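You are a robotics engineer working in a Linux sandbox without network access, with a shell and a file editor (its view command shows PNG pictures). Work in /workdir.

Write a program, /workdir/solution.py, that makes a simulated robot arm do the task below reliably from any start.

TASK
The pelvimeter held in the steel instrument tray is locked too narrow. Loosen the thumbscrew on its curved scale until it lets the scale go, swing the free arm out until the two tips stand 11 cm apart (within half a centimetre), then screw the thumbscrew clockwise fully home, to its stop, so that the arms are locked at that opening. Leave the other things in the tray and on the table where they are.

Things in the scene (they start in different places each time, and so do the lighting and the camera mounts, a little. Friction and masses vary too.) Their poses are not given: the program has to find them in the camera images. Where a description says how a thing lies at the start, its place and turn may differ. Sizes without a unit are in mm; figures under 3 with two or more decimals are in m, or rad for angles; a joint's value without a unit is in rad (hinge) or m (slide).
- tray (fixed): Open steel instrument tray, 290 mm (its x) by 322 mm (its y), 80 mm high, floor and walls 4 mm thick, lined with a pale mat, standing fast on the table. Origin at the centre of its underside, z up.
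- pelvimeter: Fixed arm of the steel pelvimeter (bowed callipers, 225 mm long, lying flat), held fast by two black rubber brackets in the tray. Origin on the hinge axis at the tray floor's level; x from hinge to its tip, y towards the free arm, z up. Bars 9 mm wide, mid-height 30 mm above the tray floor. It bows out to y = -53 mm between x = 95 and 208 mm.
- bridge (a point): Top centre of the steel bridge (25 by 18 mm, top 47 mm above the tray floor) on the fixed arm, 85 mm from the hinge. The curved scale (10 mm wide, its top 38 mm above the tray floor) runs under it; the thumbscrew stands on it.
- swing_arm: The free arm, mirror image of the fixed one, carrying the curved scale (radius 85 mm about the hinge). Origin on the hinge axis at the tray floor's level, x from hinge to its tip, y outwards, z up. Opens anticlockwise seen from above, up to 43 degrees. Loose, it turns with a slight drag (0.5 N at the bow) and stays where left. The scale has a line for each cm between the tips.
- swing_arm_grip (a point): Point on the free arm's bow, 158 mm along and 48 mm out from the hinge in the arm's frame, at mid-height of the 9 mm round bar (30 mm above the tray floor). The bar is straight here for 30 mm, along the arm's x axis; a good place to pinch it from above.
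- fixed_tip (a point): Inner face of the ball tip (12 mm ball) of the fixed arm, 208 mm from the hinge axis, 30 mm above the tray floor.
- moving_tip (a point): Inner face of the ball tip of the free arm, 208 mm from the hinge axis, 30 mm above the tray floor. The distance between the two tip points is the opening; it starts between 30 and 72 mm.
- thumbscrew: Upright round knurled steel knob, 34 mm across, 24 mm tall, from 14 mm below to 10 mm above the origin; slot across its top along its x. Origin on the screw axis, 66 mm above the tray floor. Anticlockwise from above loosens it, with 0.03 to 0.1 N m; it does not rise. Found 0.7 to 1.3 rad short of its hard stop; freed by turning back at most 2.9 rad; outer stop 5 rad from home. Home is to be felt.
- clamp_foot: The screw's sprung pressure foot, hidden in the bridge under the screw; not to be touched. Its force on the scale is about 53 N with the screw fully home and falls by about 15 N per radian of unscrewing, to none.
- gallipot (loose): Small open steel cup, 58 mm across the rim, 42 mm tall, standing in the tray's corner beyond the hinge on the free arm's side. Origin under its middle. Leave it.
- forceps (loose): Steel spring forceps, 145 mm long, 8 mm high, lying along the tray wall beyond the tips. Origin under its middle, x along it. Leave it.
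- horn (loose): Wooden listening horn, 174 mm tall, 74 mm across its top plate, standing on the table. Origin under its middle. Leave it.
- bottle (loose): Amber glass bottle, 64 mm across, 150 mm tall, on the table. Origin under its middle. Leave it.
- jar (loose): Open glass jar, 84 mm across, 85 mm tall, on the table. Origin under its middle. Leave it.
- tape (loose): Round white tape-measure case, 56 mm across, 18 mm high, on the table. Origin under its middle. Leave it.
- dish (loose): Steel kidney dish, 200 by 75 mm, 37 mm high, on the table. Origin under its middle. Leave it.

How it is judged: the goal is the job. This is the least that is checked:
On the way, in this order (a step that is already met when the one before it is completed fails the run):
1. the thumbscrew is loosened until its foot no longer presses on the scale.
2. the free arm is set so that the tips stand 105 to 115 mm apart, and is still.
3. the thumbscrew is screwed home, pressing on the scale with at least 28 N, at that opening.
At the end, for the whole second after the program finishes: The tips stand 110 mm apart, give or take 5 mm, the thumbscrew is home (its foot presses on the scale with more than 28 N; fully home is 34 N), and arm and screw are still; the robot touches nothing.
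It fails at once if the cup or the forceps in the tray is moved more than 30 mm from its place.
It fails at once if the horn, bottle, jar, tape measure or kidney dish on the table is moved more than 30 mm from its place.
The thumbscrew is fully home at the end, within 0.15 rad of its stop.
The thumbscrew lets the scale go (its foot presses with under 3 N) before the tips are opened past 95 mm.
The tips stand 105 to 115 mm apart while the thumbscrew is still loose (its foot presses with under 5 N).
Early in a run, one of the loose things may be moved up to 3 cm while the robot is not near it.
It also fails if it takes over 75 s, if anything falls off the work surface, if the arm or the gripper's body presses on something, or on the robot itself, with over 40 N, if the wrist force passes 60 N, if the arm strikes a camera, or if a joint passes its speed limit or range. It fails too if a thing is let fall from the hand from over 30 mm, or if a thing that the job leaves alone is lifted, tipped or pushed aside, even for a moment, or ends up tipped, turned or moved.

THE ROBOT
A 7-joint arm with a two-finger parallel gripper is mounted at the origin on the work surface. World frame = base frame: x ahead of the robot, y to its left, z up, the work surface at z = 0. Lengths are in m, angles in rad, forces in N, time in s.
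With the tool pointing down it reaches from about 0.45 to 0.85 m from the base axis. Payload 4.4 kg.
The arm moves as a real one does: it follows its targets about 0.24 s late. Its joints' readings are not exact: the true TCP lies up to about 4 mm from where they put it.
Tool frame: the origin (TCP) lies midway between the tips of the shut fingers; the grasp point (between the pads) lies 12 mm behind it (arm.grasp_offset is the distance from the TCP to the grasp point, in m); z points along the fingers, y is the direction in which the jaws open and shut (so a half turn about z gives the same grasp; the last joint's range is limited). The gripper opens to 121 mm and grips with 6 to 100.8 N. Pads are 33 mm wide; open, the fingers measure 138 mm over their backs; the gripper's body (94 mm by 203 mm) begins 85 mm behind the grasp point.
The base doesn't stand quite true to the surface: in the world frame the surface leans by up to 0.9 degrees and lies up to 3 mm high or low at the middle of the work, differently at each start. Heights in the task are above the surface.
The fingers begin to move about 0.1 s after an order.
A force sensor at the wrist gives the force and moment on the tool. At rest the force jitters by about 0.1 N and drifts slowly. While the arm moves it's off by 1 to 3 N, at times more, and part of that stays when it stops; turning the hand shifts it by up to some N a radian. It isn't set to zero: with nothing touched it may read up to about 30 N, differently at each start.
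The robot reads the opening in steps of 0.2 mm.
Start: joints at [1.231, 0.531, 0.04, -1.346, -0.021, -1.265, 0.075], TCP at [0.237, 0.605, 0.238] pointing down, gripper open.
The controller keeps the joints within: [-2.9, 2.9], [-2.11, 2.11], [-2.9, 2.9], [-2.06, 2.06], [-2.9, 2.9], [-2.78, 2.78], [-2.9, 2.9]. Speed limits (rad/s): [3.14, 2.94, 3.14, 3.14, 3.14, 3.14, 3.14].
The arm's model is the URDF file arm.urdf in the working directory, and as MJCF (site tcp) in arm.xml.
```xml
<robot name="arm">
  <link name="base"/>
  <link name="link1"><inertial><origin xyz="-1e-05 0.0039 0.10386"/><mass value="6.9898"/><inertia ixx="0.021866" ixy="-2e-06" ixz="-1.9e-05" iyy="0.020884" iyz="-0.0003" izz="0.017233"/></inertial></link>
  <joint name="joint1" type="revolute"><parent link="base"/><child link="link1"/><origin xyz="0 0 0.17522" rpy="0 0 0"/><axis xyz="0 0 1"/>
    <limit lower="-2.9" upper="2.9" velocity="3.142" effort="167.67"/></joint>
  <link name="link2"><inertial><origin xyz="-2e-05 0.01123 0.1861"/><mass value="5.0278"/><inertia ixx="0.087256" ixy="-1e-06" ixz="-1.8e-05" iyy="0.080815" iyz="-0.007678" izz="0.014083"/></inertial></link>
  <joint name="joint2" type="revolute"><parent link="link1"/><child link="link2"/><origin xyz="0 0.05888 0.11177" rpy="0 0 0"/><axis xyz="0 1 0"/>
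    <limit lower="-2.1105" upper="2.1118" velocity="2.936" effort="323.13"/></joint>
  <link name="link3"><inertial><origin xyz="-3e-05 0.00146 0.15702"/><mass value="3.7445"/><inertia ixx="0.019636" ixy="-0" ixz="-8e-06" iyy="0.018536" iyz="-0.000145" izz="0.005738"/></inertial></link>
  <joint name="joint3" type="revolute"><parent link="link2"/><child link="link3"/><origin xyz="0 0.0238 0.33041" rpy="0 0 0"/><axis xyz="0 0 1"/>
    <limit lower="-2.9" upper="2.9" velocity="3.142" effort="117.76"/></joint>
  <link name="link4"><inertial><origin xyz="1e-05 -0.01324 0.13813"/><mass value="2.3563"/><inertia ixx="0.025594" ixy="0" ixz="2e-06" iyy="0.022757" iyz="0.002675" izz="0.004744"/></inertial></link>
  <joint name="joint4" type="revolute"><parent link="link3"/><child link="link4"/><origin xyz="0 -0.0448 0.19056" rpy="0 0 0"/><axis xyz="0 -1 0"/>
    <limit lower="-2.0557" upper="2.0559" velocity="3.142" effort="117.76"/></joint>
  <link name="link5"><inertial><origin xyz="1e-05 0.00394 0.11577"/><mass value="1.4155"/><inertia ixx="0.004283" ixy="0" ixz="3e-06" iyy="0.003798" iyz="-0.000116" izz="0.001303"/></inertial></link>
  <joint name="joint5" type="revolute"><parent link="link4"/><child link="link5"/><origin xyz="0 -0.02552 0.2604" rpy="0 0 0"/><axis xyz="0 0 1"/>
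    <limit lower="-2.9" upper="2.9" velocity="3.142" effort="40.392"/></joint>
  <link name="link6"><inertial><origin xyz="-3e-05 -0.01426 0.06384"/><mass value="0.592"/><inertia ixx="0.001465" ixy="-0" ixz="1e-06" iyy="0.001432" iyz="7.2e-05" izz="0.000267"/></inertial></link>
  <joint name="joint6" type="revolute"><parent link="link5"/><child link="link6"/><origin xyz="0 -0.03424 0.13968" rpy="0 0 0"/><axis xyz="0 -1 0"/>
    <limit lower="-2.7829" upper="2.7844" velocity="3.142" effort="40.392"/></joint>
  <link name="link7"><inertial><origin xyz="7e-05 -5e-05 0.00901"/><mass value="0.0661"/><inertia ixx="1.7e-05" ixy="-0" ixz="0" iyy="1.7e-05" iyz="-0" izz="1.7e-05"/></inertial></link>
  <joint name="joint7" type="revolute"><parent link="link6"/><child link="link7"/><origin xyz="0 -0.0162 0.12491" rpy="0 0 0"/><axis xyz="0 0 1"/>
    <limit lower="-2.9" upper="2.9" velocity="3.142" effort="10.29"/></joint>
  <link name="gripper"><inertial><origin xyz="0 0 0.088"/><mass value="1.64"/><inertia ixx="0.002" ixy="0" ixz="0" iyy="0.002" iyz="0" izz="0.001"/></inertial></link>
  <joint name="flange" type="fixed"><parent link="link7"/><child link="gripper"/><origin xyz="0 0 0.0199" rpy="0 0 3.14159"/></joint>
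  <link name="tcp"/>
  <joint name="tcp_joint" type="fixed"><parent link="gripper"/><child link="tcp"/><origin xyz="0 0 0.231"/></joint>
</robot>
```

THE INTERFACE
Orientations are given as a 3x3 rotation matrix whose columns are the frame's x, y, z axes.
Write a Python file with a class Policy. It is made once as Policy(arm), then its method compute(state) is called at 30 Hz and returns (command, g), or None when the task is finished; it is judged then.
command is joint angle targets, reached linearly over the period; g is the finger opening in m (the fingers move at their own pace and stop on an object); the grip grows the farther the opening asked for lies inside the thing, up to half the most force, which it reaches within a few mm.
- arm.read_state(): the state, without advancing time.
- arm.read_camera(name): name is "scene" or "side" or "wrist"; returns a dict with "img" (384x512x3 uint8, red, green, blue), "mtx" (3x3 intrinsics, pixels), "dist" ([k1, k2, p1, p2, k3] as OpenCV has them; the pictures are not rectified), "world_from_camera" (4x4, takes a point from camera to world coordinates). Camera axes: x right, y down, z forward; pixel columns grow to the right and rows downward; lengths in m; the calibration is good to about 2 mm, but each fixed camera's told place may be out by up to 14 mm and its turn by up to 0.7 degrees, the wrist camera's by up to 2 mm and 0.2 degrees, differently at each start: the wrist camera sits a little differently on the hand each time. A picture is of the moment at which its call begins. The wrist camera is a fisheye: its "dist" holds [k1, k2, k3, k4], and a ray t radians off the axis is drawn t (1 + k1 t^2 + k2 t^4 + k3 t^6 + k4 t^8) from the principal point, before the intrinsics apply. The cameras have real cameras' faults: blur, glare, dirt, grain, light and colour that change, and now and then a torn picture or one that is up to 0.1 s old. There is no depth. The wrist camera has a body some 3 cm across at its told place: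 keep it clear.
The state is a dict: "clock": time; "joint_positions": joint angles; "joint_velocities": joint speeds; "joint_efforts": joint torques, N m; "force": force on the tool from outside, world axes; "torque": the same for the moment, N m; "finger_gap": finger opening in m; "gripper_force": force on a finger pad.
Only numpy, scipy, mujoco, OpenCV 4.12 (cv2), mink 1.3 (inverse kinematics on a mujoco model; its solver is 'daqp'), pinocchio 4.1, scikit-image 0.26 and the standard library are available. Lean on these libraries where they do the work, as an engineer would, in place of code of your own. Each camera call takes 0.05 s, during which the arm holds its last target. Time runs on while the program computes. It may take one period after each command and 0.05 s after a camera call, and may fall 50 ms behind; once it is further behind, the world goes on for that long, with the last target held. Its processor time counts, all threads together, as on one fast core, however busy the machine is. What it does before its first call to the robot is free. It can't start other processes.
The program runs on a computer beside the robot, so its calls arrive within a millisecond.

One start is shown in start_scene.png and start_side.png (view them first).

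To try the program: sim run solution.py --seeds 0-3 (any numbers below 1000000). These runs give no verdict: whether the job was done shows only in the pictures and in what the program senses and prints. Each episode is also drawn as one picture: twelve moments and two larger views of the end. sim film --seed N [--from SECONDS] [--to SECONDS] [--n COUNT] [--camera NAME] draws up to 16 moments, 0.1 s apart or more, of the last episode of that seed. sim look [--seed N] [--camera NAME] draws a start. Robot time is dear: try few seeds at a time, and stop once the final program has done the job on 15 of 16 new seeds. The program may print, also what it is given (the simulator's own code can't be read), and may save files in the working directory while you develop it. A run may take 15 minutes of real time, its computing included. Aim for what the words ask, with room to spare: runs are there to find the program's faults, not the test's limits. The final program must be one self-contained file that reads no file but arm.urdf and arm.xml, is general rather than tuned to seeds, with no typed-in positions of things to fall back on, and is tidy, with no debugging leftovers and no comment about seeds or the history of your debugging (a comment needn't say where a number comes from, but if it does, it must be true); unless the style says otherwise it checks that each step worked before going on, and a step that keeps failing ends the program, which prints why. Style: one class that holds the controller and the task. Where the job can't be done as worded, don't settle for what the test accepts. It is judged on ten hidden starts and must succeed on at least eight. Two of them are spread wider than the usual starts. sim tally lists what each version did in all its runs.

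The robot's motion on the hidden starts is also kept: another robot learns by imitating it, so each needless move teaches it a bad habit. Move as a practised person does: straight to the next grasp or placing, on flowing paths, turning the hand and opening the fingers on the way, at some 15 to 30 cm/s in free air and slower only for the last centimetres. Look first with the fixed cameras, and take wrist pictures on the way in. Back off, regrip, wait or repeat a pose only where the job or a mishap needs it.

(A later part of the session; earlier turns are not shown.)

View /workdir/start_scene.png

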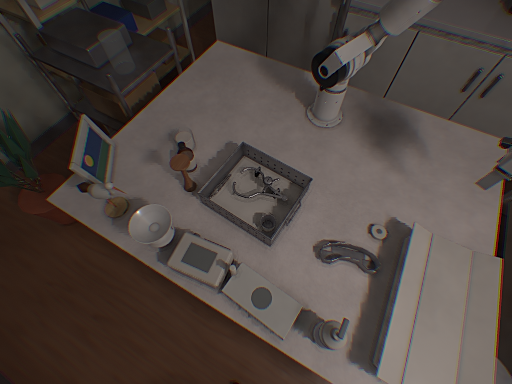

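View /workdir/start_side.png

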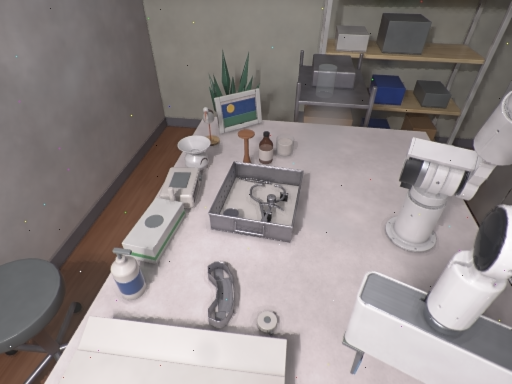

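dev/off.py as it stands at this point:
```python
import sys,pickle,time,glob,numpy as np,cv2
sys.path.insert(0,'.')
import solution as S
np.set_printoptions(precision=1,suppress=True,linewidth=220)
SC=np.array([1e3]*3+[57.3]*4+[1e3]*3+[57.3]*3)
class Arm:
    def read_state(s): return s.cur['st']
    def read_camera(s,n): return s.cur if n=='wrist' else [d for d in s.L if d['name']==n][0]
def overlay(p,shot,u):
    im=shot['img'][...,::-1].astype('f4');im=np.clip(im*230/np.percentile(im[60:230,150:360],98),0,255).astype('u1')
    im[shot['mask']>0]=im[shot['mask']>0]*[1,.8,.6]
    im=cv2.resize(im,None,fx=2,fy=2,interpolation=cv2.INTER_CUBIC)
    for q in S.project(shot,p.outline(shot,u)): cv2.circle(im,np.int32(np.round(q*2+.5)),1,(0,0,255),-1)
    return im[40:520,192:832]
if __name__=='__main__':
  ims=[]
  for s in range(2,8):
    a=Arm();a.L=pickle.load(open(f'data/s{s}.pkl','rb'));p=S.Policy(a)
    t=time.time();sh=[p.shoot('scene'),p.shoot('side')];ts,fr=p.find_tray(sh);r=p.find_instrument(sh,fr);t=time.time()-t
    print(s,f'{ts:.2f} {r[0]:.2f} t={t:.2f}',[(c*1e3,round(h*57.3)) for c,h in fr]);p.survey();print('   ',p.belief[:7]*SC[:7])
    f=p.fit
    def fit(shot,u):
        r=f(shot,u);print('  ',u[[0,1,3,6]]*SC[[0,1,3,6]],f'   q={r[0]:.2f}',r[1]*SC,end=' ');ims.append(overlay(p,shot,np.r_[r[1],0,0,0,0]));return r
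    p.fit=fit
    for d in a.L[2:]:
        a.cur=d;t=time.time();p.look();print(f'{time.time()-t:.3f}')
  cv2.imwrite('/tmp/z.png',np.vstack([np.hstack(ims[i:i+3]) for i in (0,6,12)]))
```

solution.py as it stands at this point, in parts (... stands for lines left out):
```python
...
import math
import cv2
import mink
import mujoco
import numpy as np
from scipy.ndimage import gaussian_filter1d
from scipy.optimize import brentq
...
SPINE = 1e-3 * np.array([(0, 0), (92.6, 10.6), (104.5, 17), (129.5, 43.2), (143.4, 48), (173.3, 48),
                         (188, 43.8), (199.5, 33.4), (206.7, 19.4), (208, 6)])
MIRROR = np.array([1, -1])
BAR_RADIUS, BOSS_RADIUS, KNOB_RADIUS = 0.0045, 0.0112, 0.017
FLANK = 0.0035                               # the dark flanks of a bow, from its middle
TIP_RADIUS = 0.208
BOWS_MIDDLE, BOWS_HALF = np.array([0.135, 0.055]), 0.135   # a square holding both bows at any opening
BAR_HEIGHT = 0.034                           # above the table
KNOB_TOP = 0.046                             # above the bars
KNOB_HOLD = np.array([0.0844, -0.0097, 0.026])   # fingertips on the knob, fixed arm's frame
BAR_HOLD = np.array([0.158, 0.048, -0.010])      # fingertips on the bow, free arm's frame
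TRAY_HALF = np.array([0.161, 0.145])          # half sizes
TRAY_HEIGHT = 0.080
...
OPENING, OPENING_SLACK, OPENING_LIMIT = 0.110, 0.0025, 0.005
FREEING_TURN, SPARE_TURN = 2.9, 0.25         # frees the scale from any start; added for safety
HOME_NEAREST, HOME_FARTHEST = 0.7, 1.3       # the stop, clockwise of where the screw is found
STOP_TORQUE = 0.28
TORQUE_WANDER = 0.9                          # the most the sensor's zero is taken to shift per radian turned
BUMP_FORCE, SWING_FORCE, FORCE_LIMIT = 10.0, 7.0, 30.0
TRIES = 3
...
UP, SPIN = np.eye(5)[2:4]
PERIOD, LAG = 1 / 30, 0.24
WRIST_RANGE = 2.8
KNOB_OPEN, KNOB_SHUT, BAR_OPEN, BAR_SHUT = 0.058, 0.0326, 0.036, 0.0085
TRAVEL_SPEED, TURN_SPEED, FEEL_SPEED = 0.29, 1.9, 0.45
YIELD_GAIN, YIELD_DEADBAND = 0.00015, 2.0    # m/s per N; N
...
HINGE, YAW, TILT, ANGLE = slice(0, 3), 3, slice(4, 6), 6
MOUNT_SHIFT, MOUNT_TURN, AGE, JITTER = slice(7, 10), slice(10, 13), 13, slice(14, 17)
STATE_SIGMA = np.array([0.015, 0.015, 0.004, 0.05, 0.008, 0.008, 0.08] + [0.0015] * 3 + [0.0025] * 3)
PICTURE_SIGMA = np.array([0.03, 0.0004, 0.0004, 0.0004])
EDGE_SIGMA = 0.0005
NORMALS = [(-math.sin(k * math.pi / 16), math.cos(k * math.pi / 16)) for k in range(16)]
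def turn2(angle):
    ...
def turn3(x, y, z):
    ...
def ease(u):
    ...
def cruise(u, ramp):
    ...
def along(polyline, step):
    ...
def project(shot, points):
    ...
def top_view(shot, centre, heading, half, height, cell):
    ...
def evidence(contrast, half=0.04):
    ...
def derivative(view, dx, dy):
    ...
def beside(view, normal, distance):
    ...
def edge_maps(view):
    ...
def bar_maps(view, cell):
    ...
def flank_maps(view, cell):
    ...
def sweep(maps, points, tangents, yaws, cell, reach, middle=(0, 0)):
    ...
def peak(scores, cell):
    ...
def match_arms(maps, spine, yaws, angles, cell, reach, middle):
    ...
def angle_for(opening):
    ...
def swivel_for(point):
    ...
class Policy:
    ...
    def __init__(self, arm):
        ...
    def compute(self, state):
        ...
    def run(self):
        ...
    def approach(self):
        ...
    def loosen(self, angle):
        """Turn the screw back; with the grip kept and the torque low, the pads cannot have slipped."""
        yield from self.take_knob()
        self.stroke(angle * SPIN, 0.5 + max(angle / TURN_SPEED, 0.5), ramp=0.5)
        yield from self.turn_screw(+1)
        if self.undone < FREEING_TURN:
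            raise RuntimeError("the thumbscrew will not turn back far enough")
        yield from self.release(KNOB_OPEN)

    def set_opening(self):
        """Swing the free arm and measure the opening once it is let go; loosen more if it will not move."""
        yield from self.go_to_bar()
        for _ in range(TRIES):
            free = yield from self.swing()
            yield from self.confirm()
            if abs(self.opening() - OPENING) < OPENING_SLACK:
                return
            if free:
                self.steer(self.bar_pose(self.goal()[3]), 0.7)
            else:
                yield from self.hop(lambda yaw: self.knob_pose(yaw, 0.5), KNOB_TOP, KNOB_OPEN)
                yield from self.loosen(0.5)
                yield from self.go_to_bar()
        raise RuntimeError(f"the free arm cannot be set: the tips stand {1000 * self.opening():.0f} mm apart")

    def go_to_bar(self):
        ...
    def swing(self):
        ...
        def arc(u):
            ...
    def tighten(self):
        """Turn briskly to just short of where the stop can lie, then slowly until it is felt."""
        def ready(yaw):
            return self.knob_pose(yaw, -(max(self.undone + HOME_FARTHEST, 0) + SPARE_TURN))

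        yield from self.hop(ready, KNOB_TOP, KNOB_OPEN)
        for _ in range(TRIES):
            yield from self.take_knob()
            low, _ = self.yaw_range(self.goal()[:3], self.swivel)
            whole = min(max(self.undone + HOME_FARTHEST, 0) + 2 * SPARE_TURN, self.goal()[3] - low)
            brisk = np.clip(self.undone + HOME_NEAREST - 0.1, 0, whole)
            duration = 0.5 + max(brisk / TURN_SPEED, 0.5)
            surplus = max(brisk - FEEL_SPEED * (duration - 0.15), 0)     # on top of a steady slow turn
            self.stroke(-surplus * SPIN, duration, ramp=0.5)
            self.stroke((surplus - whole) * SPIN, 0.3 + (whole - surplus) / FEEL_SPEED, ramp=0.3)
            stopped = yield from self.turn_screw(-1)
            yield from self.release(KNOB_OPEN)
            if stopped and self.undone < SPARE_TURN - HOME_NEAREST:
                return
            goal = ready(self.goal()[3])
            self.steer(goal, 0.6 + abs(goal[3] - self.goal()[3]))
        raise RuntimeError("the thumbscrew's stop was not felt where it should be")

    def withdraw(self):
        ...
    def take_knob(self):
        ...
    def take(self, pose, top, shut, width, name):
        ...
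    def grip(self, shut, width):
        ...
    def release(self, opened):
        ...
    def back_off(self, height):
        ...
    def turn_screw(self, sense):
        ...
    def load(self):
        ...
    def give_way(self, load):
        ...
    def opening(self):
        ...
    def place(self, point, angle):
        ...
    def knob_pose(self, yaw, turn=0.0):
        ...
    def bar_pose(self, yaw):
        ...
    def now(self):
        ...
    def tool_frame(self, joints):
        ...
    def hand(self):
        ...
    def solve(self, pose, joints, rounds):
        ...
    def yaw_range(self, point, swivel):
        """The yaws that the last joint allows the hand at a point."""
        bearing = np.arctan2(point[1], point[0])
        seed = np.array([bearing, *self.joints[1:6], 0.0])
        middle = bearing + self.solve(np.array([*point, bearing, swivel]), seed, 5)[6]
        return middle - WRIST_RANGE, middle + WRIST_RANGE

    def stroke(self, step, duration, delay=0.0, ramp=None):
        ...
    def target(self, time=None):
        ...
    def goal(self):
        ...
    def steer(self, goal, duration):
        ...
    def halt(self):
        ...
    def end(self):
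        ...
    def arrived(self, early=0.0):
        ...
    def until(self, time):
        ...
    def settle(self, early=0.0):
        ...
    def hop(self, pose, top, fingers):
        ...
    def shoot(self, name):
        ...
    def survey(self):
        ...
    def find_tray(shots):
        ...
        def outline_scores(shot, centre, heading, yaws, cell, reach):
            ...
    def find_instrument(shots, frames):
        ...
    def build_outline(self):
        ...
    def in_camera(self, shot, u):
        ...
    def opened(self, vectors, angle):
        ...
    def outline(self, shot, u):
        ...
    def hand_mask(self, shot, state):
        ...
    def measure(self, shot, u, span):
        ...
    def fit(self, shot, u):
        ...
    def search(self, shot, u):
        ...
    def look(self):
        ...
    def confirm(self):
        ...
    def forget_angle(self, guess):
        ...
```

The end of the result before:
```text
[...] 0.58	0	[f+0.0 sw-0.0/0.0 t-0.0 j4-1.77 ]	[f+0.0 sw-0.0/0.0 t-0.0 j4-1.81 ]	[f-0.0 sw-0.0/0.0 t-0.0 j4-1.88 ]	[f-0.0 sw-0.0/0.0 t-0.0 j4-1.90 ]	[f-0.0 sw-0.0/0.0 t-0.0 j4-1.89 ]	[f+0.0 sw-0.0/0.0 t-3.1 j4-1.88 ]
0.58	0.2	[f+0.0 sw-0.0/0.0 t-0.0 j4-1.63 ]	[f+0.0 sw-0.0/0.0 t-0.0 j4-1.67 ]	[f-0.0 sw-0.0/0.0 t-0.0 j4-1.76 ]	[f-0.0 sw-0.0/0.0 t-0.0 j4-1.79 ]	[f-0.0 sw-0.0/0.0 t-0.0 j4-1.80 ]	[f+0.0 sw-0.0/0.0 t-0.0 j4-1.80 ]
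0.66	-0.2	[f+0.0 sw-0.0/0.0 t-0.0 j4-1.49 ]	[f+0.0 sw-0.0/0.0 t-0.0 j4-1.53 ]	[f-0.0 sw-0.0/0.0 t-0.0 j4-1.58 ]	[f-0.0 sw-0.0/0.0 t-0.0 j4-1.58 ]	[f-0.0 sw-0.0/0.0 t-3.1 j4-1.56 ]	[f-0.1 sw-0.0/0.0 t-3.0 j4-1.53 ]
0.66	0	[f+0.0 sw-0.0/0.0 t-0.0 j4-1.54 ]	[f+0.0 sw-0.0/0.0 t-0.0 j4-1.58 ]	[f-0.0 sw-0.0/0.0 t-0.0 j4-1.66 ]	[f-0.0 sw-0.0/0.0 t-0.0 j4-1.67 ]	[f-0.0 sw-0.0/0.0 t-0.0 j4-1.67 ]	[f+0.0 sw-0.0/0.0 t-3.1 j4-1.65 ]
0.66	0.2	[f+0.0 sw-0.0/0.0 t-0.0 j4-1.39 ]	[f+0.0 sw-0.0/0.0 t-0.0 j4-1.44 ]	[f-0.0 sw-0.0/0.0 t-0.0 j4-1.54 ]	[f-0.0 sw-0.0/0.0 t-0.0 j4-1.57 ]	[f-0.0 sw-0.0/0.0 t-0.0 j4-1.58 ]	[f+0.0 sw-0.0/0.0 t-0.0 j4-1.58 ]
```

```bash
cd /workdir; python - <<'E'
s=open('solution.py').read()
i=s.index("        seed = np.array([bearing");j=s.index("        return middle - WRIST")
s=s[:i]+'''        yaw = bearing + 0.7 * swivel
        seed = np.array([bearing - 0.7 * swivel, 0.55 - 0.25 * swivel, swivel, -1.8, -0.85 * swivel, -0.85, 0.0])
        middle = yaw + self.solve(np.array([*point, yaw, swivel]), seed, 4)[6]
'''+s[j:]
open('solution.py','w').write(s)
E
cat > dev/mock.py <<'E'
# kinematic mock: lagged arm, ideal vision, simple screw/arm model; exercises planning and recovery logic
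from off import *
np.set_printoptions(precision=2)
def episode(x,y,a,fault=None,home=1.3):
    q=np.array([1.231,.531,.04,-1.346,-.021,-1.265,.075]);A=Arm();p=S.Policy(A);a=np.radians(a)
    W=dict(th=.2,screw=home,n=0,grips=0);true=np.zeros(13);true[:2]=(x,y)+S.turn2(a)@(-.105,-.04);true[2:4]=.036,a
    def survey(): p.belief=true.copy();p.belief[6]=.22;p.belief[0]+=.02;p.spread=np.eye(13);return True
    def look():
        W['n']+=1
        if fault=='blind' and (W['n']<8 or 13<=W['n']<=17): return False
        if fault=='dark': return False
        p.belief=true.copy();p.belief[6]=W['th'];return True
    p.survey,p.look=survey,look
    gap=.121;t=0;hist=[q]*3;gh=[gap]*3;mx=np.zeros(7);vm=0;err=0;held=None;last=None;tz=0;F=np.zeros(3);gf=0
    while t<75:
        st=dict(clock=t,joint_positions=q.copy(),force=F.copy(),torque=np.array([0,0,tz]),finger_gap=gap,gripper_force=gf);A.cur={'st':st}
        r=p.compute(st)
        if r is None: break
        err=max(err,np.linalg.norm(p.tool_frame(r[0])[:3,3]-p.target(t+1/30)[:3]))
        hist.append(r[0]);gh.append(r[1]);dq=(hist.pop(0)-q)*.24;q=q+dq;vm=max(vm,abs(dq).max()*30);mx=np.maximum(mx,abs(q));t+=1/30
        p.state=dict(st,joint_positions=q);h=p.hand();w=.034 if h[2]>.045 else .009
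        g=gh.pop(0);was=gf
        if g<w and gh[0]<w and gap>w+.004 and not W.get('c'): W['grips']+=1;W['c']=1
        if g>w: W['c']=0
        if fault=='miss' and W['grips'] in (1,3): w=0
        gap=max(gap+np.clip(g-gap,-.005,.005),w);gf=30 if g<w>=gap else 0;tz=0;F[:]=0
        if gf and last is not None:
            d=h[3]-last
            if w>.02:
                W['screw']+=d*(.8 if fault=='slip' and W['grips']==1 else 1)
                if W['screw']<0: W['screw']=0;tz=.8
                if fault=='snag' and not W.get('s') and d<0 and W['screw']<2: W['s']=1;tz=.6
            elif W['screw']>3.5: W['th']+=d*(.8 if fault=='short' and W['grips']==2 else 1)
            else:
                W['p']=W.get('p',0)+d;b=a+W['th']+.3+np.pi/2;F[:2]=-min(W['p']*800,15)*np.array([np.cos(b),np.sin(b)])
        else: W['p']=0
        last=h[3]
    return f"t={t:.1f} open={416*np.sin(W['th']/2):.0f} screw={W['screw']:.2f} j4={mx[3]:.2f} j7={mx[6]:.2f} v={vm:.2f} ik={err*1e3:.1f} grips={W['grips']}"
if __name__=='__main__':
  import io,contextlib
  def run(*a,**k):
    b=io.StringIO()
    with contextlib.redirect_stdout(b): r=episode(*a,**k)
    print(a,k,r,b.getvalue()[:45].strip())
  for x,y in ((.43,-.2),(.44,0),(.43,.2),(.47,0),(.55,-.2),(.68,.2)):
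    for a in (-145,-110,-85,-60,-40): run(x,y,a)
  for f in ('blind','dark','miss','slip','short','snag'): run(.55,0,-90,fault=f,home=.7)
E
OMP_NUM_THREADS=1 python dev/mock.py
```

```text
(0.43, -0.2, -145) {} t=18.6 open=110 screw=0.00 j4=1.99 j7=2.82 v=1.90 ik=0.0 grips=3 Done: the screw is home and the tips stand 10
(0.43, -0.2, -110) {} t=18.6 open=110 screw=0.00 j4=1.99 j7=2.70 v=1.90 ik=0.0 grips=3 Done: the screw is home and the tips stand 10
(0.43, -0.2, -85) {} t=19.5 open=110 screw=0.00 j4=2.01 j7=2.82 v=1.90 ik=0.0 grips=3 Done: the screw is home and the tips stand 10
(0.43, -0.2, -60) {} t=20.9 open=110 screw=0.00 j4=2.02 j7=2.87 v=2.17 ik=0.0 grips=3 Done: the screw is home and the tips stand 10
(0.43, -0.2, -40) {} t=20.6 open=110 screw=0.00 j4=2.03 j7=2.82 v=2.19 ik=0.1 grips=3 Done: the screw is home and the tips stand 10
(0.44, 0, -145) {} t=17.9 open=110 screw=0.00 j4=1.99 j7=2.87 v=1.90 ik=0.0 grips=3 Done: the screw is home and the tips stand 10
(0.44, 0, -110) {} t=18.0 open=110 screw=0.00 j4=2.01 j7=2.52 v=1.90 ik=0.0 grips=3 Done: the screw is home and the tips stand 10
(0.44, 0, -85) {} t=18.1 open=110 screw=0.00 j4=2.02 j7=2.80 v=1.90 ik=0.0 grips=3 Done: the screw is home and the tips stand 10
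(0.44, 0, -60) {} t=20.2 open=110 screw=0.00 j4=2.02 j7=2.81 v=1.90 ik=0.0 grips=3 Done: the screw is home and the tips stand 10
(0.44, 0, -40) {} t=19.9 open=110 screw=0.00 j4=2.02 j7=2.87 v=2.15 ik=0.0 grips=3 Done: the screw is home and the tips stand 10
(0.43, 0.2, -145) {} t=17.9 open=110 screw=0.00 j4=1.98 j7=2.81 v=1.90 ik=0.0 grips=3 Done: the screw is home and the tips stand 10
(0.43, 0.2, -110) {} t=17.4 open=110 screw=0.00 j4=1.98 j7=2.78 v=1.90 ik=0.0 grips=3 Done: the screw is home and the tips stand 10
(0.43, 0.2, -85) {} t=17.4 open=110 screw=0.00 j4=1.99 j7=2.67 v=1.90 ik=0.0 grips=3 Done: the screw is home and the tips stand 10
(0.43, 0.2, -60) {} t=17.4 open=110 screw=0.00 j4=1.99 j7=2.71 v=1.90 ik=0.0 grips=3 Done: the screw is home and the tips stand 10
(0.43, 0.2, -40) {} t=17.7 open=110 screw=0.00 j4=1.99 j7=2.80 v=1.90 ik=0.0 grips=3 Done: the screw is home and the tips stand 10
(0.47, 0, -145) {} t=18.0 open=110 screw=0.00 j4=1.98 j7=2.78 v=1.90 ik=0.0 grips=3 Done: the screw is home and the tips stand 10
(0.47, 0, -110) {} t=18.0 open=110 screw=0.00 j4=1.99 j7=2.67 v=1.90 ik=0.0 grips=3 Done: the screw is home and the tips stand 10
(0.47, 0, -85) {} t=18.0 open=110 screw=0.00 j4=2.00 j7=2.73 v=1.90 ik=0.0 grips=3 Done: the screw is home and the tips stand 10
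(0.47, 0, -60) {} t=19.0 open=110 screw=0.00 j4=2.00 j7=2.80 v=1.90 ik=0.0 grips=3 Done: the screw is home and the tips stand 10
(0.47, 0, -40) {} t=20.0 open=110 screw=0.00 j4=2.00 j7=2.80 v=1.90 ik=0.0 grips=3 Done: the screw is home and the tips stand 10
(0.55, -0.2, -145) {} t=18.7 open=110 screw=0.00 j4=1.86 j7=2.66 v=1.90 ik=0.0 grips=3 Done: the screw is home and the tips stand 10
(0.55, -0.2, -110) {} t=18.7 open=110 screw=0.00 j4=1.90 j7=2.55 v=1.90 ik=0.0 grips=3 Done: the screw is home and the tips stand 10
(0.55, -0.2, -85) {} t=18.8 open=110 screw=0.00 j4=1.92 j7=2.47 v=1.90 ik=0.0 grips=3 Done: the screw is home and the tips stand 10
(0.55, -0.2, -60) {} t=21.8 open=110 screw=0.00 j4=1.93 j7=2.66 v=2.21 ik=0.0 grips=3 Done: the screw is home and the tips stand 10
(0.55, -0.2, -40) {} t=21.4 open=110 screw=0.00 j4=1.94 j7=2.81 v=2.22 ik=0.0 grips=3 Done: the screw is home and the tips stand 10
(0.68, 0.2, -145) {} t=18.2 open=110 screw=0.00 j4=1.45 j7=2.73 v=1.90 ik=0.0 grips=3 Done: the screw is home and the tips stand 10
(0.68, 0.2, -110) {} t=17.8 open=110 screw=0.00 j4=1.46 j7=2.66 v=1.90 ik=0.0 grips=3 Done: the screw is home and the tips stand 10
(0.68, 0.2, -85) {} t=17.9 open=110 screw=0.00 j4=1.49 j7=2.66 v=1.90 ik=0.0 grips=3 Done: the screw is home and the tips stand 10
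(0.68, 0.2, -60) {} t=17.9 open=110 screw=0.00 j4=1.52 j7=2.28 v=1.90 ik=0.0 grips=3 Done: the screw is home and the tips stand 10
(0.68, 0.2, -40) {} t=18.0 open=110 screw=0.00 j4=1.52 j7=2.65 v=1.90 ik=0.0 grips=3 Done: the screw is home and the tips stand 10
(0.55, 0, -90) {'fault': 'blind', 'home': 0.7} t=19.8 open=110 screw=0.00 j4=1.96 j7=2.06 v=1.90 ik=0.0 grips=3 Done: the screw is home and the tips stand 10
(0.55, 0, -90) {'fault': 'dark', 'home': 0.7} t=8.6 open=42 screw=0.70 j4=1.86 j7=1.46 v=0.70 ik=0.0 grips=0 Stopped: the wrist camera does not find the p
(0.55, 0, -90) {'fault': 'miss', 'home': 0.7} t=24.4 open=110 screw=0.00 j4=1.96 j7=2.06 v=1.90 ik=0.0 grips=5 Done: the screw is home and the tips stand 10
(0.55, 0, -90) {'fault': 'slip', 'home': 0.7} t=25.6 open=110 screw=0.00 j4=1.96 j7=2.37 v=1.90 ik=0.0 grips=7 Stopped: the thumbscrew's stop was not felt w
(0.55, 0, -90) {'fault': 'short', 'home': 0.7} t=19.0 open=110 screw=0.00 j4=1.96 j7=2.06 v=1.90 ik=0.0 grips=4 Done: the screw is home and the tips stand 10
(0.55, 0, -90) {'fault': 'snag', 'home': 0.7} t=6.1 open=42 screw=0.70 j4=1.96 j7=1.47 v=0.70 ik=0.0 grips=1 Stopped: the thumbscrew will not turn back fa
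```

```bash
cd /workdir; python - <<'E'
s=open('solution.py').read()
i=s.index("        yield from self.take_knob()\n        self.stroke(angle * SPIN");j=s.index("    def set_opening")
s=s[:i]+'''        wanted = self.undone + angle
        for _ in range(TRIES):
            yield from self.take_knob()
            left = wanted - self.undone
            self.stroke(left * SPIN, 0.5 + max(left / TURN_SPEED, 0.5), ramp=0.5)
            yield from self.turn_screw(+1)
            yield from self.release(KNOB_OPEN)
            if self.undone > wanted - SPARE_TURN:
                return
        raise RuntimeError("the thumbscrew will not turn back far enough")

'''+s[j:]
open('solution.py','w').write(s)
E
cat solution.py; awk 'length>120' solution.py; cd /workdir; OMP_NUM_THREADS=1 python -c "
import sys;sys.path.insert(0,'dev')
from mock import *
print(episode(.55,0,-90,'snag',.7))"
```

```text
"""Reset a locked pelvimeter to 11 cm: loosen its thumbscrew, swing the free arm, screw it home.

The fixed cameras find the tray and the instrument in it. Wrist pictures taken on the way are
matched against the instrument's outline and fused in a Kalman filter, which also learns how the
camera sits on the hand. The hand moves in overlapping smooth strokes, yields sideways while it
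turns the screw, and feels the screw's stop in the wrist torque.
"""
import math

import cv2
import mink
import mujoco
import numpy as np
from scipy.ndimage import gaussian_filter1d
from scipy.optimize import brentq

# The instrument, in the frame of one arm: origin on the hinge at the bars' mid-height, y outwards.
SPINE = 1e-3 * np.array([(0, 0), (92.6, 10.6), (104.5, 17), (129.5, 43.2), (143.4, 48), (173.3, 48),
                         (188, 43.8), (199.5, 33.4), (206.7, 19.4), (208, 6)])
MIRROR = np.array([1, -1])
BAR_RADIUS, BOSS_RADIUS, KNOB_RADIUS = 0.0045, 0.0112, 0.017
FLANK = 0.0035                               # the dark flanks of a bow, from its middle
TIP_RADIUS = 0.208
BOWS_MIDDLE, BOWS_HALF = np.array([0.135, 0.055]), 0.135   # a square holding both bows at any opening
BAR_HEIGHT = 0.034                           # above the table
KNOB_TOP = 0.046                             # above the bars
KNOB_HOLD = np.array([0.0844, -0.0097, 0.026])   # fingertips on the knob, fixed arm's frame
BAR_HOLD = np.array([0.158, 0.048, -0.010])      # fingertips on the bow, free arm's frame
TRAY_HALF = np.array([0.161, 0.145])          # half sizes
TRAY_HEIGHT = 0.080

# The job.
OPENING, OPENING_SLACK, OPENING_LIMIT = 0.110, 0.0025, 0.005
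FREEING_TURN, SPARE_TURN = 2.9, 0.25         # frees the scale from any start; added for safety
HOME_NEAREST, HOME_FARTHEST = 0.7, 1.3       # the stop, clockwise of where the screw is found
STOP_TORQUE = 0.28
TORQUE_WANDER = 0.9                          # the most the sensor's zero is taken to shift per radian turned
BUMP_FORCE, SWING_FORCE, FORCE_LIMIT = 10.0, 7.0, 30.0
TRIES = 3

# The hand. A pose is (x, y, z, yaw, swivel); the swivel is the third joint, which swings the elbow aside.
UP, SPIN = np.eye(5)[2:4]
PERIOD, LAG = 1 / 30, 0.24
WRIST_RANGE = 2.8
KNOB_OPEN, KNOB_SHUT, BAR_OPEN, BAR_SHUT = 0.058, 0.0326, 0.036, 0.0085
TRAVEL_SPEED, TURN_SPEED, FEEL_SPEED = 0.29, 1.9, 0.45
YIELD_GAIN, YIELD_DEADBAND = 0.00015, 2.0    # m/s per N; N

# The filter's state, and after it what is unknown anew in each picture: its age and a small shift.
HINGE, YAW, TILT, ANGLE = slice(0, 3), 3, slice(4, 6), 6
MOUNT_SHIFT, MOUNT_TURN, AGE, JITTER = slice(7, 10), slice(10, 13), 13, slice(14, 17)
STATE_SIGMA = np.array([0.015, 0.015, 0.004, 0.05, 0.008, 0.008, 0.08] + [0.0015] * 3 + [0.0025] * 3)
PICTURE_SIGMA = np.array([0.03, 0.0004, 0.0004, 0.0004])
EDGE_SIGMA = 0.0005
NORMALS = [(-math.sin(k * math.pi / 16), math.cos(k * math.pi / 16)) for k in range(16)]


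def turn2(angle):
    c, s = np.cos(angle), np.sin(angle)
    return np.array([[c, -s], [s, c]])


def turn3(x, y, z):
    return cv2.Rodrigues(np.array([x, y, z], float))[0]


def ease(u):
    """Minimum-jerk progress from 0 to 1."""
    u = min(max(u, 0.0), 1.0)
    return u ** 3 * (10 - 15 * u + 6 * u * u)


def cruise(u, ramp):
    """Progress at a steady speed, reached and left smoothly in the share `ramp` of the time."""
    u = min(max(u, 0.0), 1.0)
    if u > 0.5:
        return 1 - cruise(1 - u, ramp)
    r = min(u, ramp)
    return ((r - np.sin(np.pi * r / ramp) * ramp / np.pi) / 2 + u - r) / (1 - ramp)


def along(polyline, step):
    """Evenly spread points on a polyline, and its direction at each."""
    points, tangents = [], []
    for a, b in zip(polyline[:-1], polyline[1:]):
        length = np.linalg.norm(b - a)
        count = max(1, round(length / step))
        points += [a + (b - a) * (i + 0.5) / count for i in range(count)]
        tangents += [(b - a) / length] * count
    return np.array(points), np.array(tangents)


def project(shot, points):
    """Pixels of points given in the camera's frame."""
    lens = cv2.fisheye if len(shot["dist"]) == 4 else cv2
    pixels, _ = lens.projectPoints(np.ascontiguousarray(points, float).reshape(-1, 1, 3), np.zeros(3),
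                                   np.zeros(3), np.asarray(shot["mtx"]), np.asarray(shot["dist"]))
    return pixels.reshape(*points.shape[:-1], 2)


def top_view(shot, centre, heading, half, height, cell):
    """The picture laid flat on a level plane, on a square grid turned by `heading` about `centre`."""
    nodes = int(np.ceil(half / cell / 8)) + 1
    ticks = np.arange(-nodes, nodes + 1) * 8 * cell
    plane = np.stack(np.meshgrid(ticks, ticks), -1) @ turn2(heading).T + centre
    pose = shot["world_from_camera"]
    points = np.dstack([plane, np.full(plane.shape[:2], height)])
    pixels = project(shot, (points - pose[:3, 3]) @ pose[:3, :3]).astype("f4")
    pixels = cv2.warpAffine(pixels, np.array([[8.0, 0, 0], [0, 8, 0]]), (16 * nodes + 1,) * 2)
    return cv2.remap(shot["grey"], pixels, None, cv2.INTER_LINEAR, borderMode=cv2.BORDER_REPLICATE)


def evidence(contrast, half=0.04):
    """Saturating measure, 0 to 1, of a contrast in log brightness, so that glints do not dominate."""
    contrast = np.maximum(contrast, 0)
    return contrast / (contrast + half)


def derivative(view, dx, dy):
    """Brightness derivative per cell."""
    return cv2.Sobel(view, -1, dx, dy, scale=2.0 ** (dx + dy - 4))


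def beside(view, normal, distance):
    """What lies `distance` cells along `normal` from each cell."""
    (nx, ny), size = normal, view.shape[::-1]
    return cv2.warpAffine(view, np.array([[1, 0, -distance * nx], [0, 1, -distance * ny]]), size)


def edge_maps(view):
    """For each direction, the evidence for an edge running that way."""
    gx, gy = derivative(view, 1, 0), derivative(view, 0, 1)
    return np.array([evidence(np.abs(gx * nx + gy * ny) - np.abs(gx * ny - gy * nx)) for nx, ny in NORMALS])


def bar_maps(view, cell):
    """The same for a dark bar, as the instrument looks from afar."""
    gx, gy, half = derivative(view, 1, 0), derivative(view, 0, 1), BAR_RADIUS / cell
    slopes = [(gx * nx + gy * ny, (nx, ny)) for nx, ny in NORMALS]
    return np.array([evidence(np.minimum(beside(s, n, half), -beside(s, n, -half))) for s, n in slopes])


def flank_maps(view, cell):
    """The same for the two dark flanks that a round steel bar shows from close by."""
    gxx, gxy, gyy, half = derivative(view, 2, 0), derivative(view, 1, 1), derivative(view, 0, 2), FLANK / cell
    dips = [(gxx * (nx * nx) + gxy * (2 * nx * ny) + gyy * (ny * ny), (nx, ny)) for nx, ny in NORMALS]
    return np.array([evidence(np.minimum(beside(d, n, half), beside(d, n, -half)), 0.08) for d, n in dips])


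def sweep(maps, points, tangents, yaws, cell, reach, middle=(0, 0)):
    """Mean evidence along an outline for each yaw and each shift within `reach` cells.

    The maps are centred on the point `middle` of the outline's frame.
    """
    size, corner = 2 * reach + 1, maps.shape[1] // 2 - reach
    directions = np.arctan2(tangents[:, 1], tangents[:, 0])
    scores = np.zeros((len(yaws), size, size), "f4")
    for score, yaw in zip(scores, yaws):
        cells = np.round((points @ turn2(yaw).T - middle) / cell).astype(int) + corner
        bins = np.round((directions + yaw) * len(NORMALS) / np.pi).astype(int) % len(NORMALS)
        for k, (i, j) in zip(bins.tolist(), cells.tolist()):
            score += maps[k, j:j + size, i:i + size]
    return scores / len(points)


def peak(scores, cell):
    """The best of a sweep: its score, yaw index and shift."""
    k, j, i = np.unravel_index(scores.argmax(), scores.shape)
    return float(scores[k, j, i]), k, (np.array([i, j]) - scores.shape[1] // 2) * cell


def match_arms(maps, spine, yaws, angles, cell, reach, middle):
    """Best place for the two hinged arms: score, shift, yaw and opening angle."""
    points, tangents = along(spine, 0.006)
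    step = yaws[1] - yaws[0]
    first, last = math.floor(angles[0] / step), math.ceil(angles[1] / step)
    count = last - first + 1
    fixed = sweep(maps, points * MIRROR, tangents * MIRROR, yaws, cell, reach, middle)
    free = sweep(maps, points, tangents, yaws[0] + step * np.arange(first, len(yaws) + last), cell, reach, middle)
    best_free = np.max([free[n:n + len(yaws)] for n in range(count)], axis=0)
    score, k, shift = peak((fixed + best_free) / 2, cell)
    i, j = np.round(shift / cell).astype(int) + reach
    return score, shift, yaws[k], (first + free[k:k + count, j, i].argmax()) * step


def angle_for(opening):
    return 2 * np.arcsin(opening / (2 * TIP_RADIUS))


def swivel_for(point):
    """The swivel that keeps the elbow off its limit; none is needed beyond about half a metre."""
    nearest = 0.532 - 0.35 * point[2]
    return -np.clip((nearest - np.hypot(point[0], point[1])) / 0.098, 0, 1.25)


class Policy:
    """The task is a generator that yields once per control period."""

    def __init__(self, arm):
        cv2.setNumThreads(1)
        self.arm = arm
        self.model = mujoco.MjModel.from_xml_path("arm.xml")
        self.data = mujoco.MjData(self.model)
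        self.ik = mink.Configuration(self.model)
        self.hand_task = mink.FrameTask("tcp", "site", position_cost=1.0, orientation_cost=1.0)
        self.elbow_task = mink.PostureTask(self.model, cost=0.01 * np.eye(7)[2])
        self.limits = [mink.ConfigurationLimit(self.model, min_distance_from_limits=0.03)]
        self.build_outline()
        self.state = None
        self.joints = self.fingers = None        # what is being commanded
        self.base = None                         # the hand's target without the strokes under way
        self.strokes = []                        # (start, duration, offset as a function of the share of time gone)
        self.swivel = 0.0                        # the swivel with which both holds are in reach
        self.rest = None                         # the wrist force with nothing touched
        self.belief = self.spread = None         # the filter's mean and covariance
        self.locked_on = False
        self.undone = 0.0                        # how far the screw stands anticlockwise of where it was found
        self.job = self.run()

    def compute(self, state):
        self.state = state
        try:
            next(self.job)
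        except StopIteration:
            return None
        due = self.arm.read_state()["clock"] + PERIOD
        self.joints = self.solve(self.target(due), self.joints, 2)
        return self.joints, self.fingers

    # ---------------------------------------------------------------- the task

    def run(self):
        self.joints, self.fingers, self.base = self.state["joint_positions"], self.state["finger_gap"], self.hand()
        if not self.survey():
            print("Stopped: the fixed cameras do not find the tray with the pelvimeter")
            return
        try:
            yield from self.approach()
            yield from self.loosen(FREEING_TURN + SPARE_TURN)
            yield from self.set_opening()
            yield from self.tighten()
        except RuntimeError as fault:
            print(f"Stopped: {fault}")
            yield from self.back_off(0.09)
        else:
            yield from self.withdraw()

    def approach(self):
        """Fly to the knob with the camera facing the bows; half a turn later the hand is square to the free one."""
        self.state = self.arm.read_state()
        self.swivel = min(swivel_for(self.place(KNOB_HOLD, 0.0)), swivel_for(self.place(BAR_HOLD, self.belief[ANGLE])))
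        facing = (self.belief[YAW] + self.belief[ANGLE] + np.pi) % (2 * np.pi) - np.pi
        yaw = self.knob_pose(facing, FREEING_TURN + SPARE_TURN)[3]
        begun, ramp, hover = self.now, 0.9, 0.055 * UP
        step = self.knob_pose(yaw) + hover - self.target()
        duration = ramp + max(np.linalg.norm(step[:2]) / TRAVEL_SPEED, abs(step[3]) / TURN_SPEED, 1.2)
        self.stroke(step * (1 - UP), duration, ramp=ramp)
        self.stroke(step * UP, 2.2, delay=duration - 1.8)
        self.fingers = KNOB_OPEN
        yield from self.until(begun + duration - 0.35)

        # The fingers go down around the knob only once two wrist pictures agree on its place.
        surveyed, agreeing = self.belief.copy(), 0
        for attempt in range(1, 6 * TRIES):
            if self.look():
                agreeing += 1
                self.steer(self.knob_pose(yaw) + hover, 0.5)
                if agreeing == 2:
                    break
            elif attempt % 6 == 0:
                self.belief, self.spread, agreeing = surveyed.copy(), np.diag(STATE_SIGMA ** 2), 0
                hover[2] += 0.03
                self.steer(self.knob_pose(yaw) + hover, 0.6)
                yield from self.settle()
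            yield from self.until(self.now + 0.14)
        else:
            raise RuntimeError("the wrist camera does not find the pelvimeter")
        self.stroke(-hover, 0.45 + 10 * hover[2])
        for _ in range(3):
            yield from self.until(self.now + 0.3)
            if self.look():
                self.steer(self.knob_pose(yaw), 0.3)

    def loosen(self, angle):
        """Turn the screw back; with the grip kept and the torque low, the pads cannot have slipped."""
        wanted = self.undone + angle
        for _ in range(TRIES):
            yield from self.take_knob()
            left = wanted - self.undone
            self.stroke(left * SPIN, 0.5 + max(left / TURN_SPEED, 0.5), ramp=0.5)
            yield from self.turn_screw(+1)
            yield from self.release(KNOB_OPEN)
            if self.undone > wanted - SPARE_TURN:
                return
        raise RuntimeError("the thumbscrew will not turn back far enough")

    def set_opening(self):
        """Swing the free arm and measure the opening once it is let go; loosen more if it will not move."""
        yield from self.go_to_bar()
        for _ in range(TRIES):
            free = yield from self.swing()
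            yield from self.confirm()
            if abs(self.opening() - OPENING) < OPENING_SLACK:
                return
            if free:
                self.steer(self.bar_pose(self.goal()[3]), 0.7)
            else:
                yield from self.hop(lambda yaw: self.knob_pose(yaw, 0.5), KNOB_TOP, KNOB_OPEN)
                yield from self.loosen(0.5)
                yield from self.go_to_bar()
        raise RuntimeError(f"the free arm cannot be set: the tips stand {1000 * self.opening():.0f} mm apart")

    def go_to_bar(self):
        yield from self.hop(self.bar_pose, BAR_RADIUS, BAR_OPEN)
        if self.look():
            self.steer(np.append(self.bar_pose(self.goal()[3])[:4], self.goal()[4]), 0.25)

    def swing(self):
        """Pinch the bow and carry it round the hinge; false if the scale is still held."""
        yield from self.take(self.bar_pose, BAR_RADIUS, BAR_SHUT, 2 * BAR_RADIUS, "free arm")
        start, first_yaw = self.belief[ANGLE], self.hand()[3]
< truncated lines 322-525 >
...   def stroke(self, step, duration, delay=0.0, ramp=None):
        """Add a smooth displacement to whatever the hand is already doing."""
        self.strokes.append((self.now + delay, duration,
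                             lambda u: step * (cruise(u, min(ramp / duration, 0.5)) if ramp else ease(u))))

    def target(self, time=None):
        time = self.now if time is None else time
        return self.base + sum(offset((time - start) / duration) for start, duration, offset in self.strokes)

    def goal(self):
        return self.target(np.inf)

    def steer(self, goal, duration):
        self.stroke(goal - self.goal(), duration)

    def halt(self):
        self.base, self.strokes = self.target(), []

    def end(self):
        return max((start + duration for start, duration, _ in self.strokes), default=-np.inf)

    def arrived(self, early=0.0):
        return self.now > self.end() + LAG - early

    def until(self, time):
        while self.now < time:
            yield

    def settle(self, early=0.0):
        """Let the planned motion run out; false at once if the hand bumps into something."""
        rest = self.state["force"]
        while not self.arrived(early):
            yield
            if np.linalg.norm(self.state["force"] - rest) > BUMP_FORCE:
                return False
        return True

    def hop(self, pose, top, fingers):
        """Arch over the knob to `pose(yaw)`, around a thing reaching `top` above the bars.

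        Returns while the fingers are still coming down towards that top.
        """
        start, level = self.goal(), self.belief[2]
        goal = pose(start[3])
        step = goal - start
        summit = max(level + KNOB_TOP + 0.018, start[2])
        rise, fall = summit - start[2], summit - goal[2]
        up, down = 0.35 + 4 * rise, 0.5 + 4 * fall
        across = 0.35 + max(4 * np.linalg.norm(step[:2]), 1.4 * abs(step[3]) / TURN_SPEED, 2 * abs(step[4]))
        over = 0.6 * up + across
        lead = down * brentq(lambda u: fall * ease(u) - (summit - level - top - 0.008), 0, 1)
        self.stroke(rise * UP, up)
        self.stroke(step * (1 - UP), across, delay=0.6 * up)
        self.stroke(-fall * UP, down, delay=over - min(lead, across / 2))
        begun = self.now
        yield from self.until(begun + 0.6 * up + LAG)
        self.fingers = fingers
        yield from self.until(begun + over + 0.15)

    # ---------------------------------------------------------------- the fixed cameras

    def shoot(self, name):
        shot = dict(self.arm.read_camera(name))
        shot["grey"] = np.log(cv2.cvtColor(shot["img"], cv2.COLOR_RGB2GRAY).astype("f4") + 6)
        return shot

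    def survey(self):
        """Find the tray, then the instrument in it, and start the filter there; false if they are not seen."""
        for _ in range(TRIES):
            shots = [self.shoot("scene"), self.shoot("side")]
            tray_score, frames = self.find_tray(shots)
            score, hinge, yaw, angle = self.find_instrument(shots, frames)
            if tray_score > 0.4 and score > 0.2:
                self.belief = np.zeros(len(STATE_SIGMA))
                self.belief[HINGE], self.belief[YAW], self.belief[ANGLE] = (*hinge, BAR_HEIGHT), yaw, angle
                self.spread = np.diag(STATE_SIGMA ** 2)
                return True
        return False

    @staticmethod
    def find_tray(shots):
        """The tray's score, and its centre and heading as each camera sees them."""
        corners = np.array([(1, 1), (-1, 1), (-1, -1), (1, -1), (1, 1)]) * TRAY_HALF

        def outline_scores(shot, centre, heading, yaws, cell, reach):
            half = reach * cell + np.linalg.norm(TRAY_HALF)
            rim, foot = (edge_maps(top_view(shot, centre, heading, half, z, cell)) for z in (TRAY_HEIGHT, 0.002))
            return sweep((rim + foot) / 2, *along(corners, 5 * cell), yaws, cell, reach)

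        middle, cell, reach = np.array([0.6, 0.0]), 0.006, 56      # all that the arm can reach ahead
        yaws = np.radians(np.arange(0, 180, 3))
        scores = [outline_scores(shot, middle, 0.0, yaws, cell, reach) for shot in shots]
        leeway = np.ones((7, 7))                                    # the cameras disagree by some centimetres
        _, k, shift = peak(sum(np.array([cv2.dilate(s, leeway) + 0.3 * s for s in seen]) for seen in scores), cell)
        centre, heading = middle + shift, yaws[k]

        cell, reach, near = 0.003, 16, np.radians(np.arange(-4, 4.5))
        yaws = np.concatenate([near, near + np.pi / 2])             # the tray is nearly square
        scores = np.array([outline_scores(shot, centre, heading, yaws, cell, reach) for shot in shots])
        scores = scores.reshape(len(shots), 2, len(near), *scores.shape[2:])
        side = scores.max(axis=(2, 3, 4)).sum(axis=0).argmax()
        peaks = [peak(seen[side], cell) for seen in scores]
        return (np.mean([score for score, _, _ in peaks]),
                [(centre + turn2(heading) @ shift, heading + side * np.pi / 2 + near[k]) for _, k, shift in peaks])

    @staticmethod
    def find_instrument(shots, frames):
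        """Search the tray's floor along each of its four directions, in both pictures at once."""
        cell, reach, found = 0.003, 14, []
        angles = angle_for(0.030), angle_for(0.072)
        middle = np.array([TIP_RADIUS / 2, 0.03])                   # of the instrument with its room to swing
        maps = np.mean([bar_maps(top_view(shot, *frame, reach * cell + 0.12, BAR_HEIGHT, cell), cell)
                        for shot, frame in zip(shots, frames)], axis=0)
        centre, heading = (np.mean(values, axis=0) for values in zip(*frames))
        for quarter in np.arange(4) * np.pi / 2:
            pivot = turn2(quarter) @ middle
            score, shift, yaw, angle = match_arms(maps, SPINE, quarter + np.radians([-1.5, 0, 1.5]),
                                                  angles, cell, reach, pivot)
            found.append((score, centre + turn2(heading) @ (shift - pivot), heading + yaw, angle))
        return max(found, key=lambda match: match[0])

    # ---------------------------------------------------------------- the wrist camera

    def build_outline(self):
        """Places where the instrument shows two opposite edges: across the bars and the hinge boss."""
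        points, tangents = along(SPINE, 0.005)
        x = points[:, 0]
        bare = (x > 0.02) & (np.abs(x - 0.040) > 0.009) & (np.abs(x - 0.085) > 0.008)
        fixed = bare & (np.abs(x - 0.158) > 0.012)      # not under a bracket, the bridge or the scale
        boss = np.radians(np.arange(-45, 61, 15))
        flat = np.vstack([points[fixed] * MIRROR, points[bare], np.zeros((len(boss), 2))])
        directions = np.vstack([tangents[fixed] * MIRROR, tangents[bare], np.c_[np.cos(boss), np.sin(boss)]])
        part = np.repeat([0, 1, 2], [fixed.sum(), bare.sum(), len(boss)])
        self.points, self.tangents = np.pad(flat, ((0, 0), (0, 1))), np.pad(directions, ((0, 0), (0, 1)))
        self.on_free_arm, self.on_bow = part == 1, flat[:, 0] > SPINE[1, 0]
        self.half_widths = np.where(part == 2, BOSS_RADIUS, np.where(self.on_bow, FLANK, BAR_RADIUS))

    def in_camera(self, shot, u):
        """Rotation and shift from the fixed arm's frame to the camera's, for the unknowns `u`."""
        pose, (velocity, spin) = shot["world_from_camera"], shot["twist"]
        turn = turn3(*(-u[AGE] * spin)) @ pose[:3, :3] @ turn3(*u[MOUNT_TURN])
        origin = pose[:3, 3] + pose[:3, :3] @ u[MOUNT_SHIFT] - u[AGE] * velocity + u[JITTER]
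        return turn.T @ turn3(*u[TILT], 0) @ turn3(0, 0, u[YAW]), turn.T @ (u[HINGE] - origin)

    def opened(self, vectors, angle):
        return np.where(self.on_free_arm[:, None], vectors @ turn3(0, 0, angle).T, vectors)

    def outline(self, shot, u):
        turn, shift = self.in_camera(shot, u)
        return self.opened(self.points, u[ANGLE]) @ turn.T + shift

    def hand_mask(self, shot, state):
        """Pixels covered by the gripper's body and fingers."""
        mask = np.zeros(shot["grey"].shape, "u1")
        mask[230:] = 1
        view = np.linalg.inv(shot["world_from_camera"]) @ self.tool_frame(state["joint_positions"])
        for side in (-1, 1):
            corners = np.array([(x, side * (state["finger_gap"] / 2 + y), z) for x in (-0.018, 0.018)
                                for y, z in ((-0.002, 0), (0.010, 0), (-0.002, -0.06), (0.024, -0.06))])
            pixels = project(shot, corners @ view[:3, :3].T + view[:3, 3])
            cv2.fillConvexPoly(mask, cv2.convexHull(np.round(pixels).astype("i4")), 1)
        return mask

    def measure(self, shot, u, span):
        """Search `span` to either side of the outline for its edge pairs.

        Returns the middles found and the directions searched, in the camera's frame, which places
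        are in view, and which of those showed edges.
        """
        turn, shift = self.in_camera(shot, u)
        points = self.outline(shot, u)
        tangents = self.opened(self.tangents, u[ANGLE]) @ turn.T
        normals = np.cross(tangents, points)
        normals /= np.linalg.norm(normals, axis=1, keepdims=True)
        pixels, across, lengthwise = project(shot, np.array([points, points + 0.005 * normals, points + 0.0015 * tangents]))
        across, lengthwise = (across - pixels) / 0.005, lengthwise - pixels

        step = 0.0005
        half = round(span / step)
        offsets = np.arange(-half - 7, half + 8) * step
        profiles, in_view = [], np.ones(len(points), bool)
        for side in (-1, 1):
            edges = pixels + side * self.half_widths[:, None] * across
            line = edges[:, None] + offsets[:, None] * across[:, None]
            profiles.append(sum(cv2.remap(shot["grey"], (line + k * lengthwise[:, None]).astype("f4"), None,
                                          cv2.INTER_CUBIC) for k in (-1, 0, 1)) / 3)
            in_view &= cv2.remap(shot["mask"], edges[None].astype("f4"), None, cv2.INTER_NEAREST, borderValue=1)[0] == 0
        rays = points / np.linalg.norm(points, axis=1, keepdims=True)
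        for height in (0.025, KNOB_TOP - 0.005):
            knob = turn @ np.append(KNOB_HOLD[:2], height) + shift
            in_view &= np.linalg.norm(np.cross(rays, knob), axis=1) > KNOB_RADIUS + 0.005

        # The round bows have dark flanks; the flat shanks and the boss may be darker or lighter than the mat.
        dips = evidence(gaussian_filter1d(profiles, 1.8, order=2), 0.02)
        slopes = gaussian_filter1d(profiles, 1.3, order=1)
        edges = evidence(np.abs(slopes), 0.03).prod(axis=0) * (slopes.prod(axis=0) < 0)
        score = np.sqrt(np.where(self.on_bow[:, None], dips.prod(axis=0), edges))[:, 7:-7]
        rows, best = np.arange(len(points)), score[:, 1:-1].argmax(axis=1) + 1
        before, at, after = (score[rows, best + k] for k in (-1, 0, 1))
        fraction = np.clip(0.5 * (before - after) / (before - 2 * at + after - 1e-9), -0.5, 0.5)
        middles = points + normals * ((best - half + fraction) * step)[:, None]
        return middles, normals, in_view, in_view & (at > 0.2)

    def fit(self, shot, u):
        """One robust iterated Kalman update from the guess `u`: quality (0 to 1), state and spread."""
        count = len(self.belief)
        mean = np.append(self.belief, np.zeros(len(PICTURE_SIGMA)))
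        prior = np.diag(np.append(np.zeros(count), PICTURE_SIGMA ** -2))
        prior[:count, :count] = np.linalg.inv(self.spread)
        points = self.outline(shot, u)
        motion = np.array([self.outline(shot, u + nudge) - points for nudge in 1e-5 * np.eye(len(u))]) / 1e-5
        for span, scale in ((0.005, 0.0015), (0.003, 0.001), (0.002, 0.0005)):
            middles, normals, in_view, found = self.measure(shot, u, span)
            jacobian = np.einsum("kij,ij->ik", motion, normals)
            for _ in range(4):
                error = ((middles - self.outline(shot, u)) * normals).sum(axis=1)
                weight = found / (1 + (error / scale) ** 2) / max(scale, EDGE_SIGMA) ** 2
                information = prior + jacobian.T @ (weight[:, None] * jacobian)
                u = u + np.linalg.solve(information, jacobian.T @ (weight * error) + prior @ (mean - u))
        agree = found & (np.abs(error) < 0.0008)
        quality = min(agree[arm].sum() / max(in_view[arm].sum(), 12) for arm in (self.on_free_arm, ~self.on_free_arm))
        if (u - mean) @ prior @ (u - mean) > 40:
            quality = 0.0
        return quality, u[:count], np.linalg.inv(information)[:count, :count]

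    def search(self, shot, u):
        """A guess for the fit from an exhaustive search around `u`."""
        cell, reach = 0.0015, 26
        view = top_view(shot, u[:2] + turn2(u[YAW]) @ BOWS_MIDDLE, u[YAW], reach * cell + BOWS_HALF, u[2], cell)
        _, shift, yaw, angle = match_arms(flank_maps(view, cell), SPINE[1:], np.radians(np.arange(-5, 5.1, 0.5)),
                                          u[ANGLE] + np.array([-0.1, 0.1]), cell, reach, BOWS_MIDDLE)
        u = u.copy()
        u[:2] += turn2(u[YAW]) @ shift
        u[YAW] += yaw
        u[ANGLE] = angle
        return u

    def look(self):
        """Take a wrist picture and update the belief; false if the instrument was not recognised."""
        state = self.arm.read_state()
        shot = self.shoot("wrist")
        shot["mask"] = self.hand_mask(shot, state)
        joints, dt = state["joint_positions"], 0.01
        moved = self.tool_frame(joints + dt * state["joint_velocities"]) @ np.linalg.inv(self.tool_frame(joints))
        camera = shot["world_from_camera"][:, 3]
        shot["twist"] = (moved @ camera - camera)[:3] / dt, cv2.Rodrigues(moved[:3, :3])[0].ravel() / dt
        guess = np.append(self.belief, np.zeros(len(PICTURE_SIGMA)))
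        quality, belief, spread = self.fit(shot, guess if self.locked_on else self.search(shot, guess))
        self.locked_on = quality > 0.6
        if self.locked_on:
            self.belief, self.spread = belief, spread
        return self.locked_on

    def confirm(self):
        """Get a picture that shows both arms, rising for a wider view if the first ones do not."""
        for attempt in range(1, 3 * TRIES):
            if self.look():
                return
            if attempt % TRIES == 0:
                yield from self.back_off(0.04)
            yield
        raise RuntimeError("the wrist camera has lost sight of the pelvimeter")

    def forget_angle(self, guess):
        """The free arm may have moved: let the next pictures decide where it stands."""
        self.belief[ANGLE] = guess
        self.spread[ANGLE, :] = self.spread[:, ANGLE] = 0
        self.spread[ANGLE, ANGLE] = STATE_SIGMA[ANGLE] ** 2
        pixels, across, lengthwise = project(shot, np.array([points, points + 0.005 * normals, points + 0.0015 * tangents]))
Done: the screw is home and the tips stand 109.7 mm apart
t=17.2 open=110 screw=0.00 j4=1.96 j7=2.06 v=1.90 ik=0.0 grips=4
```

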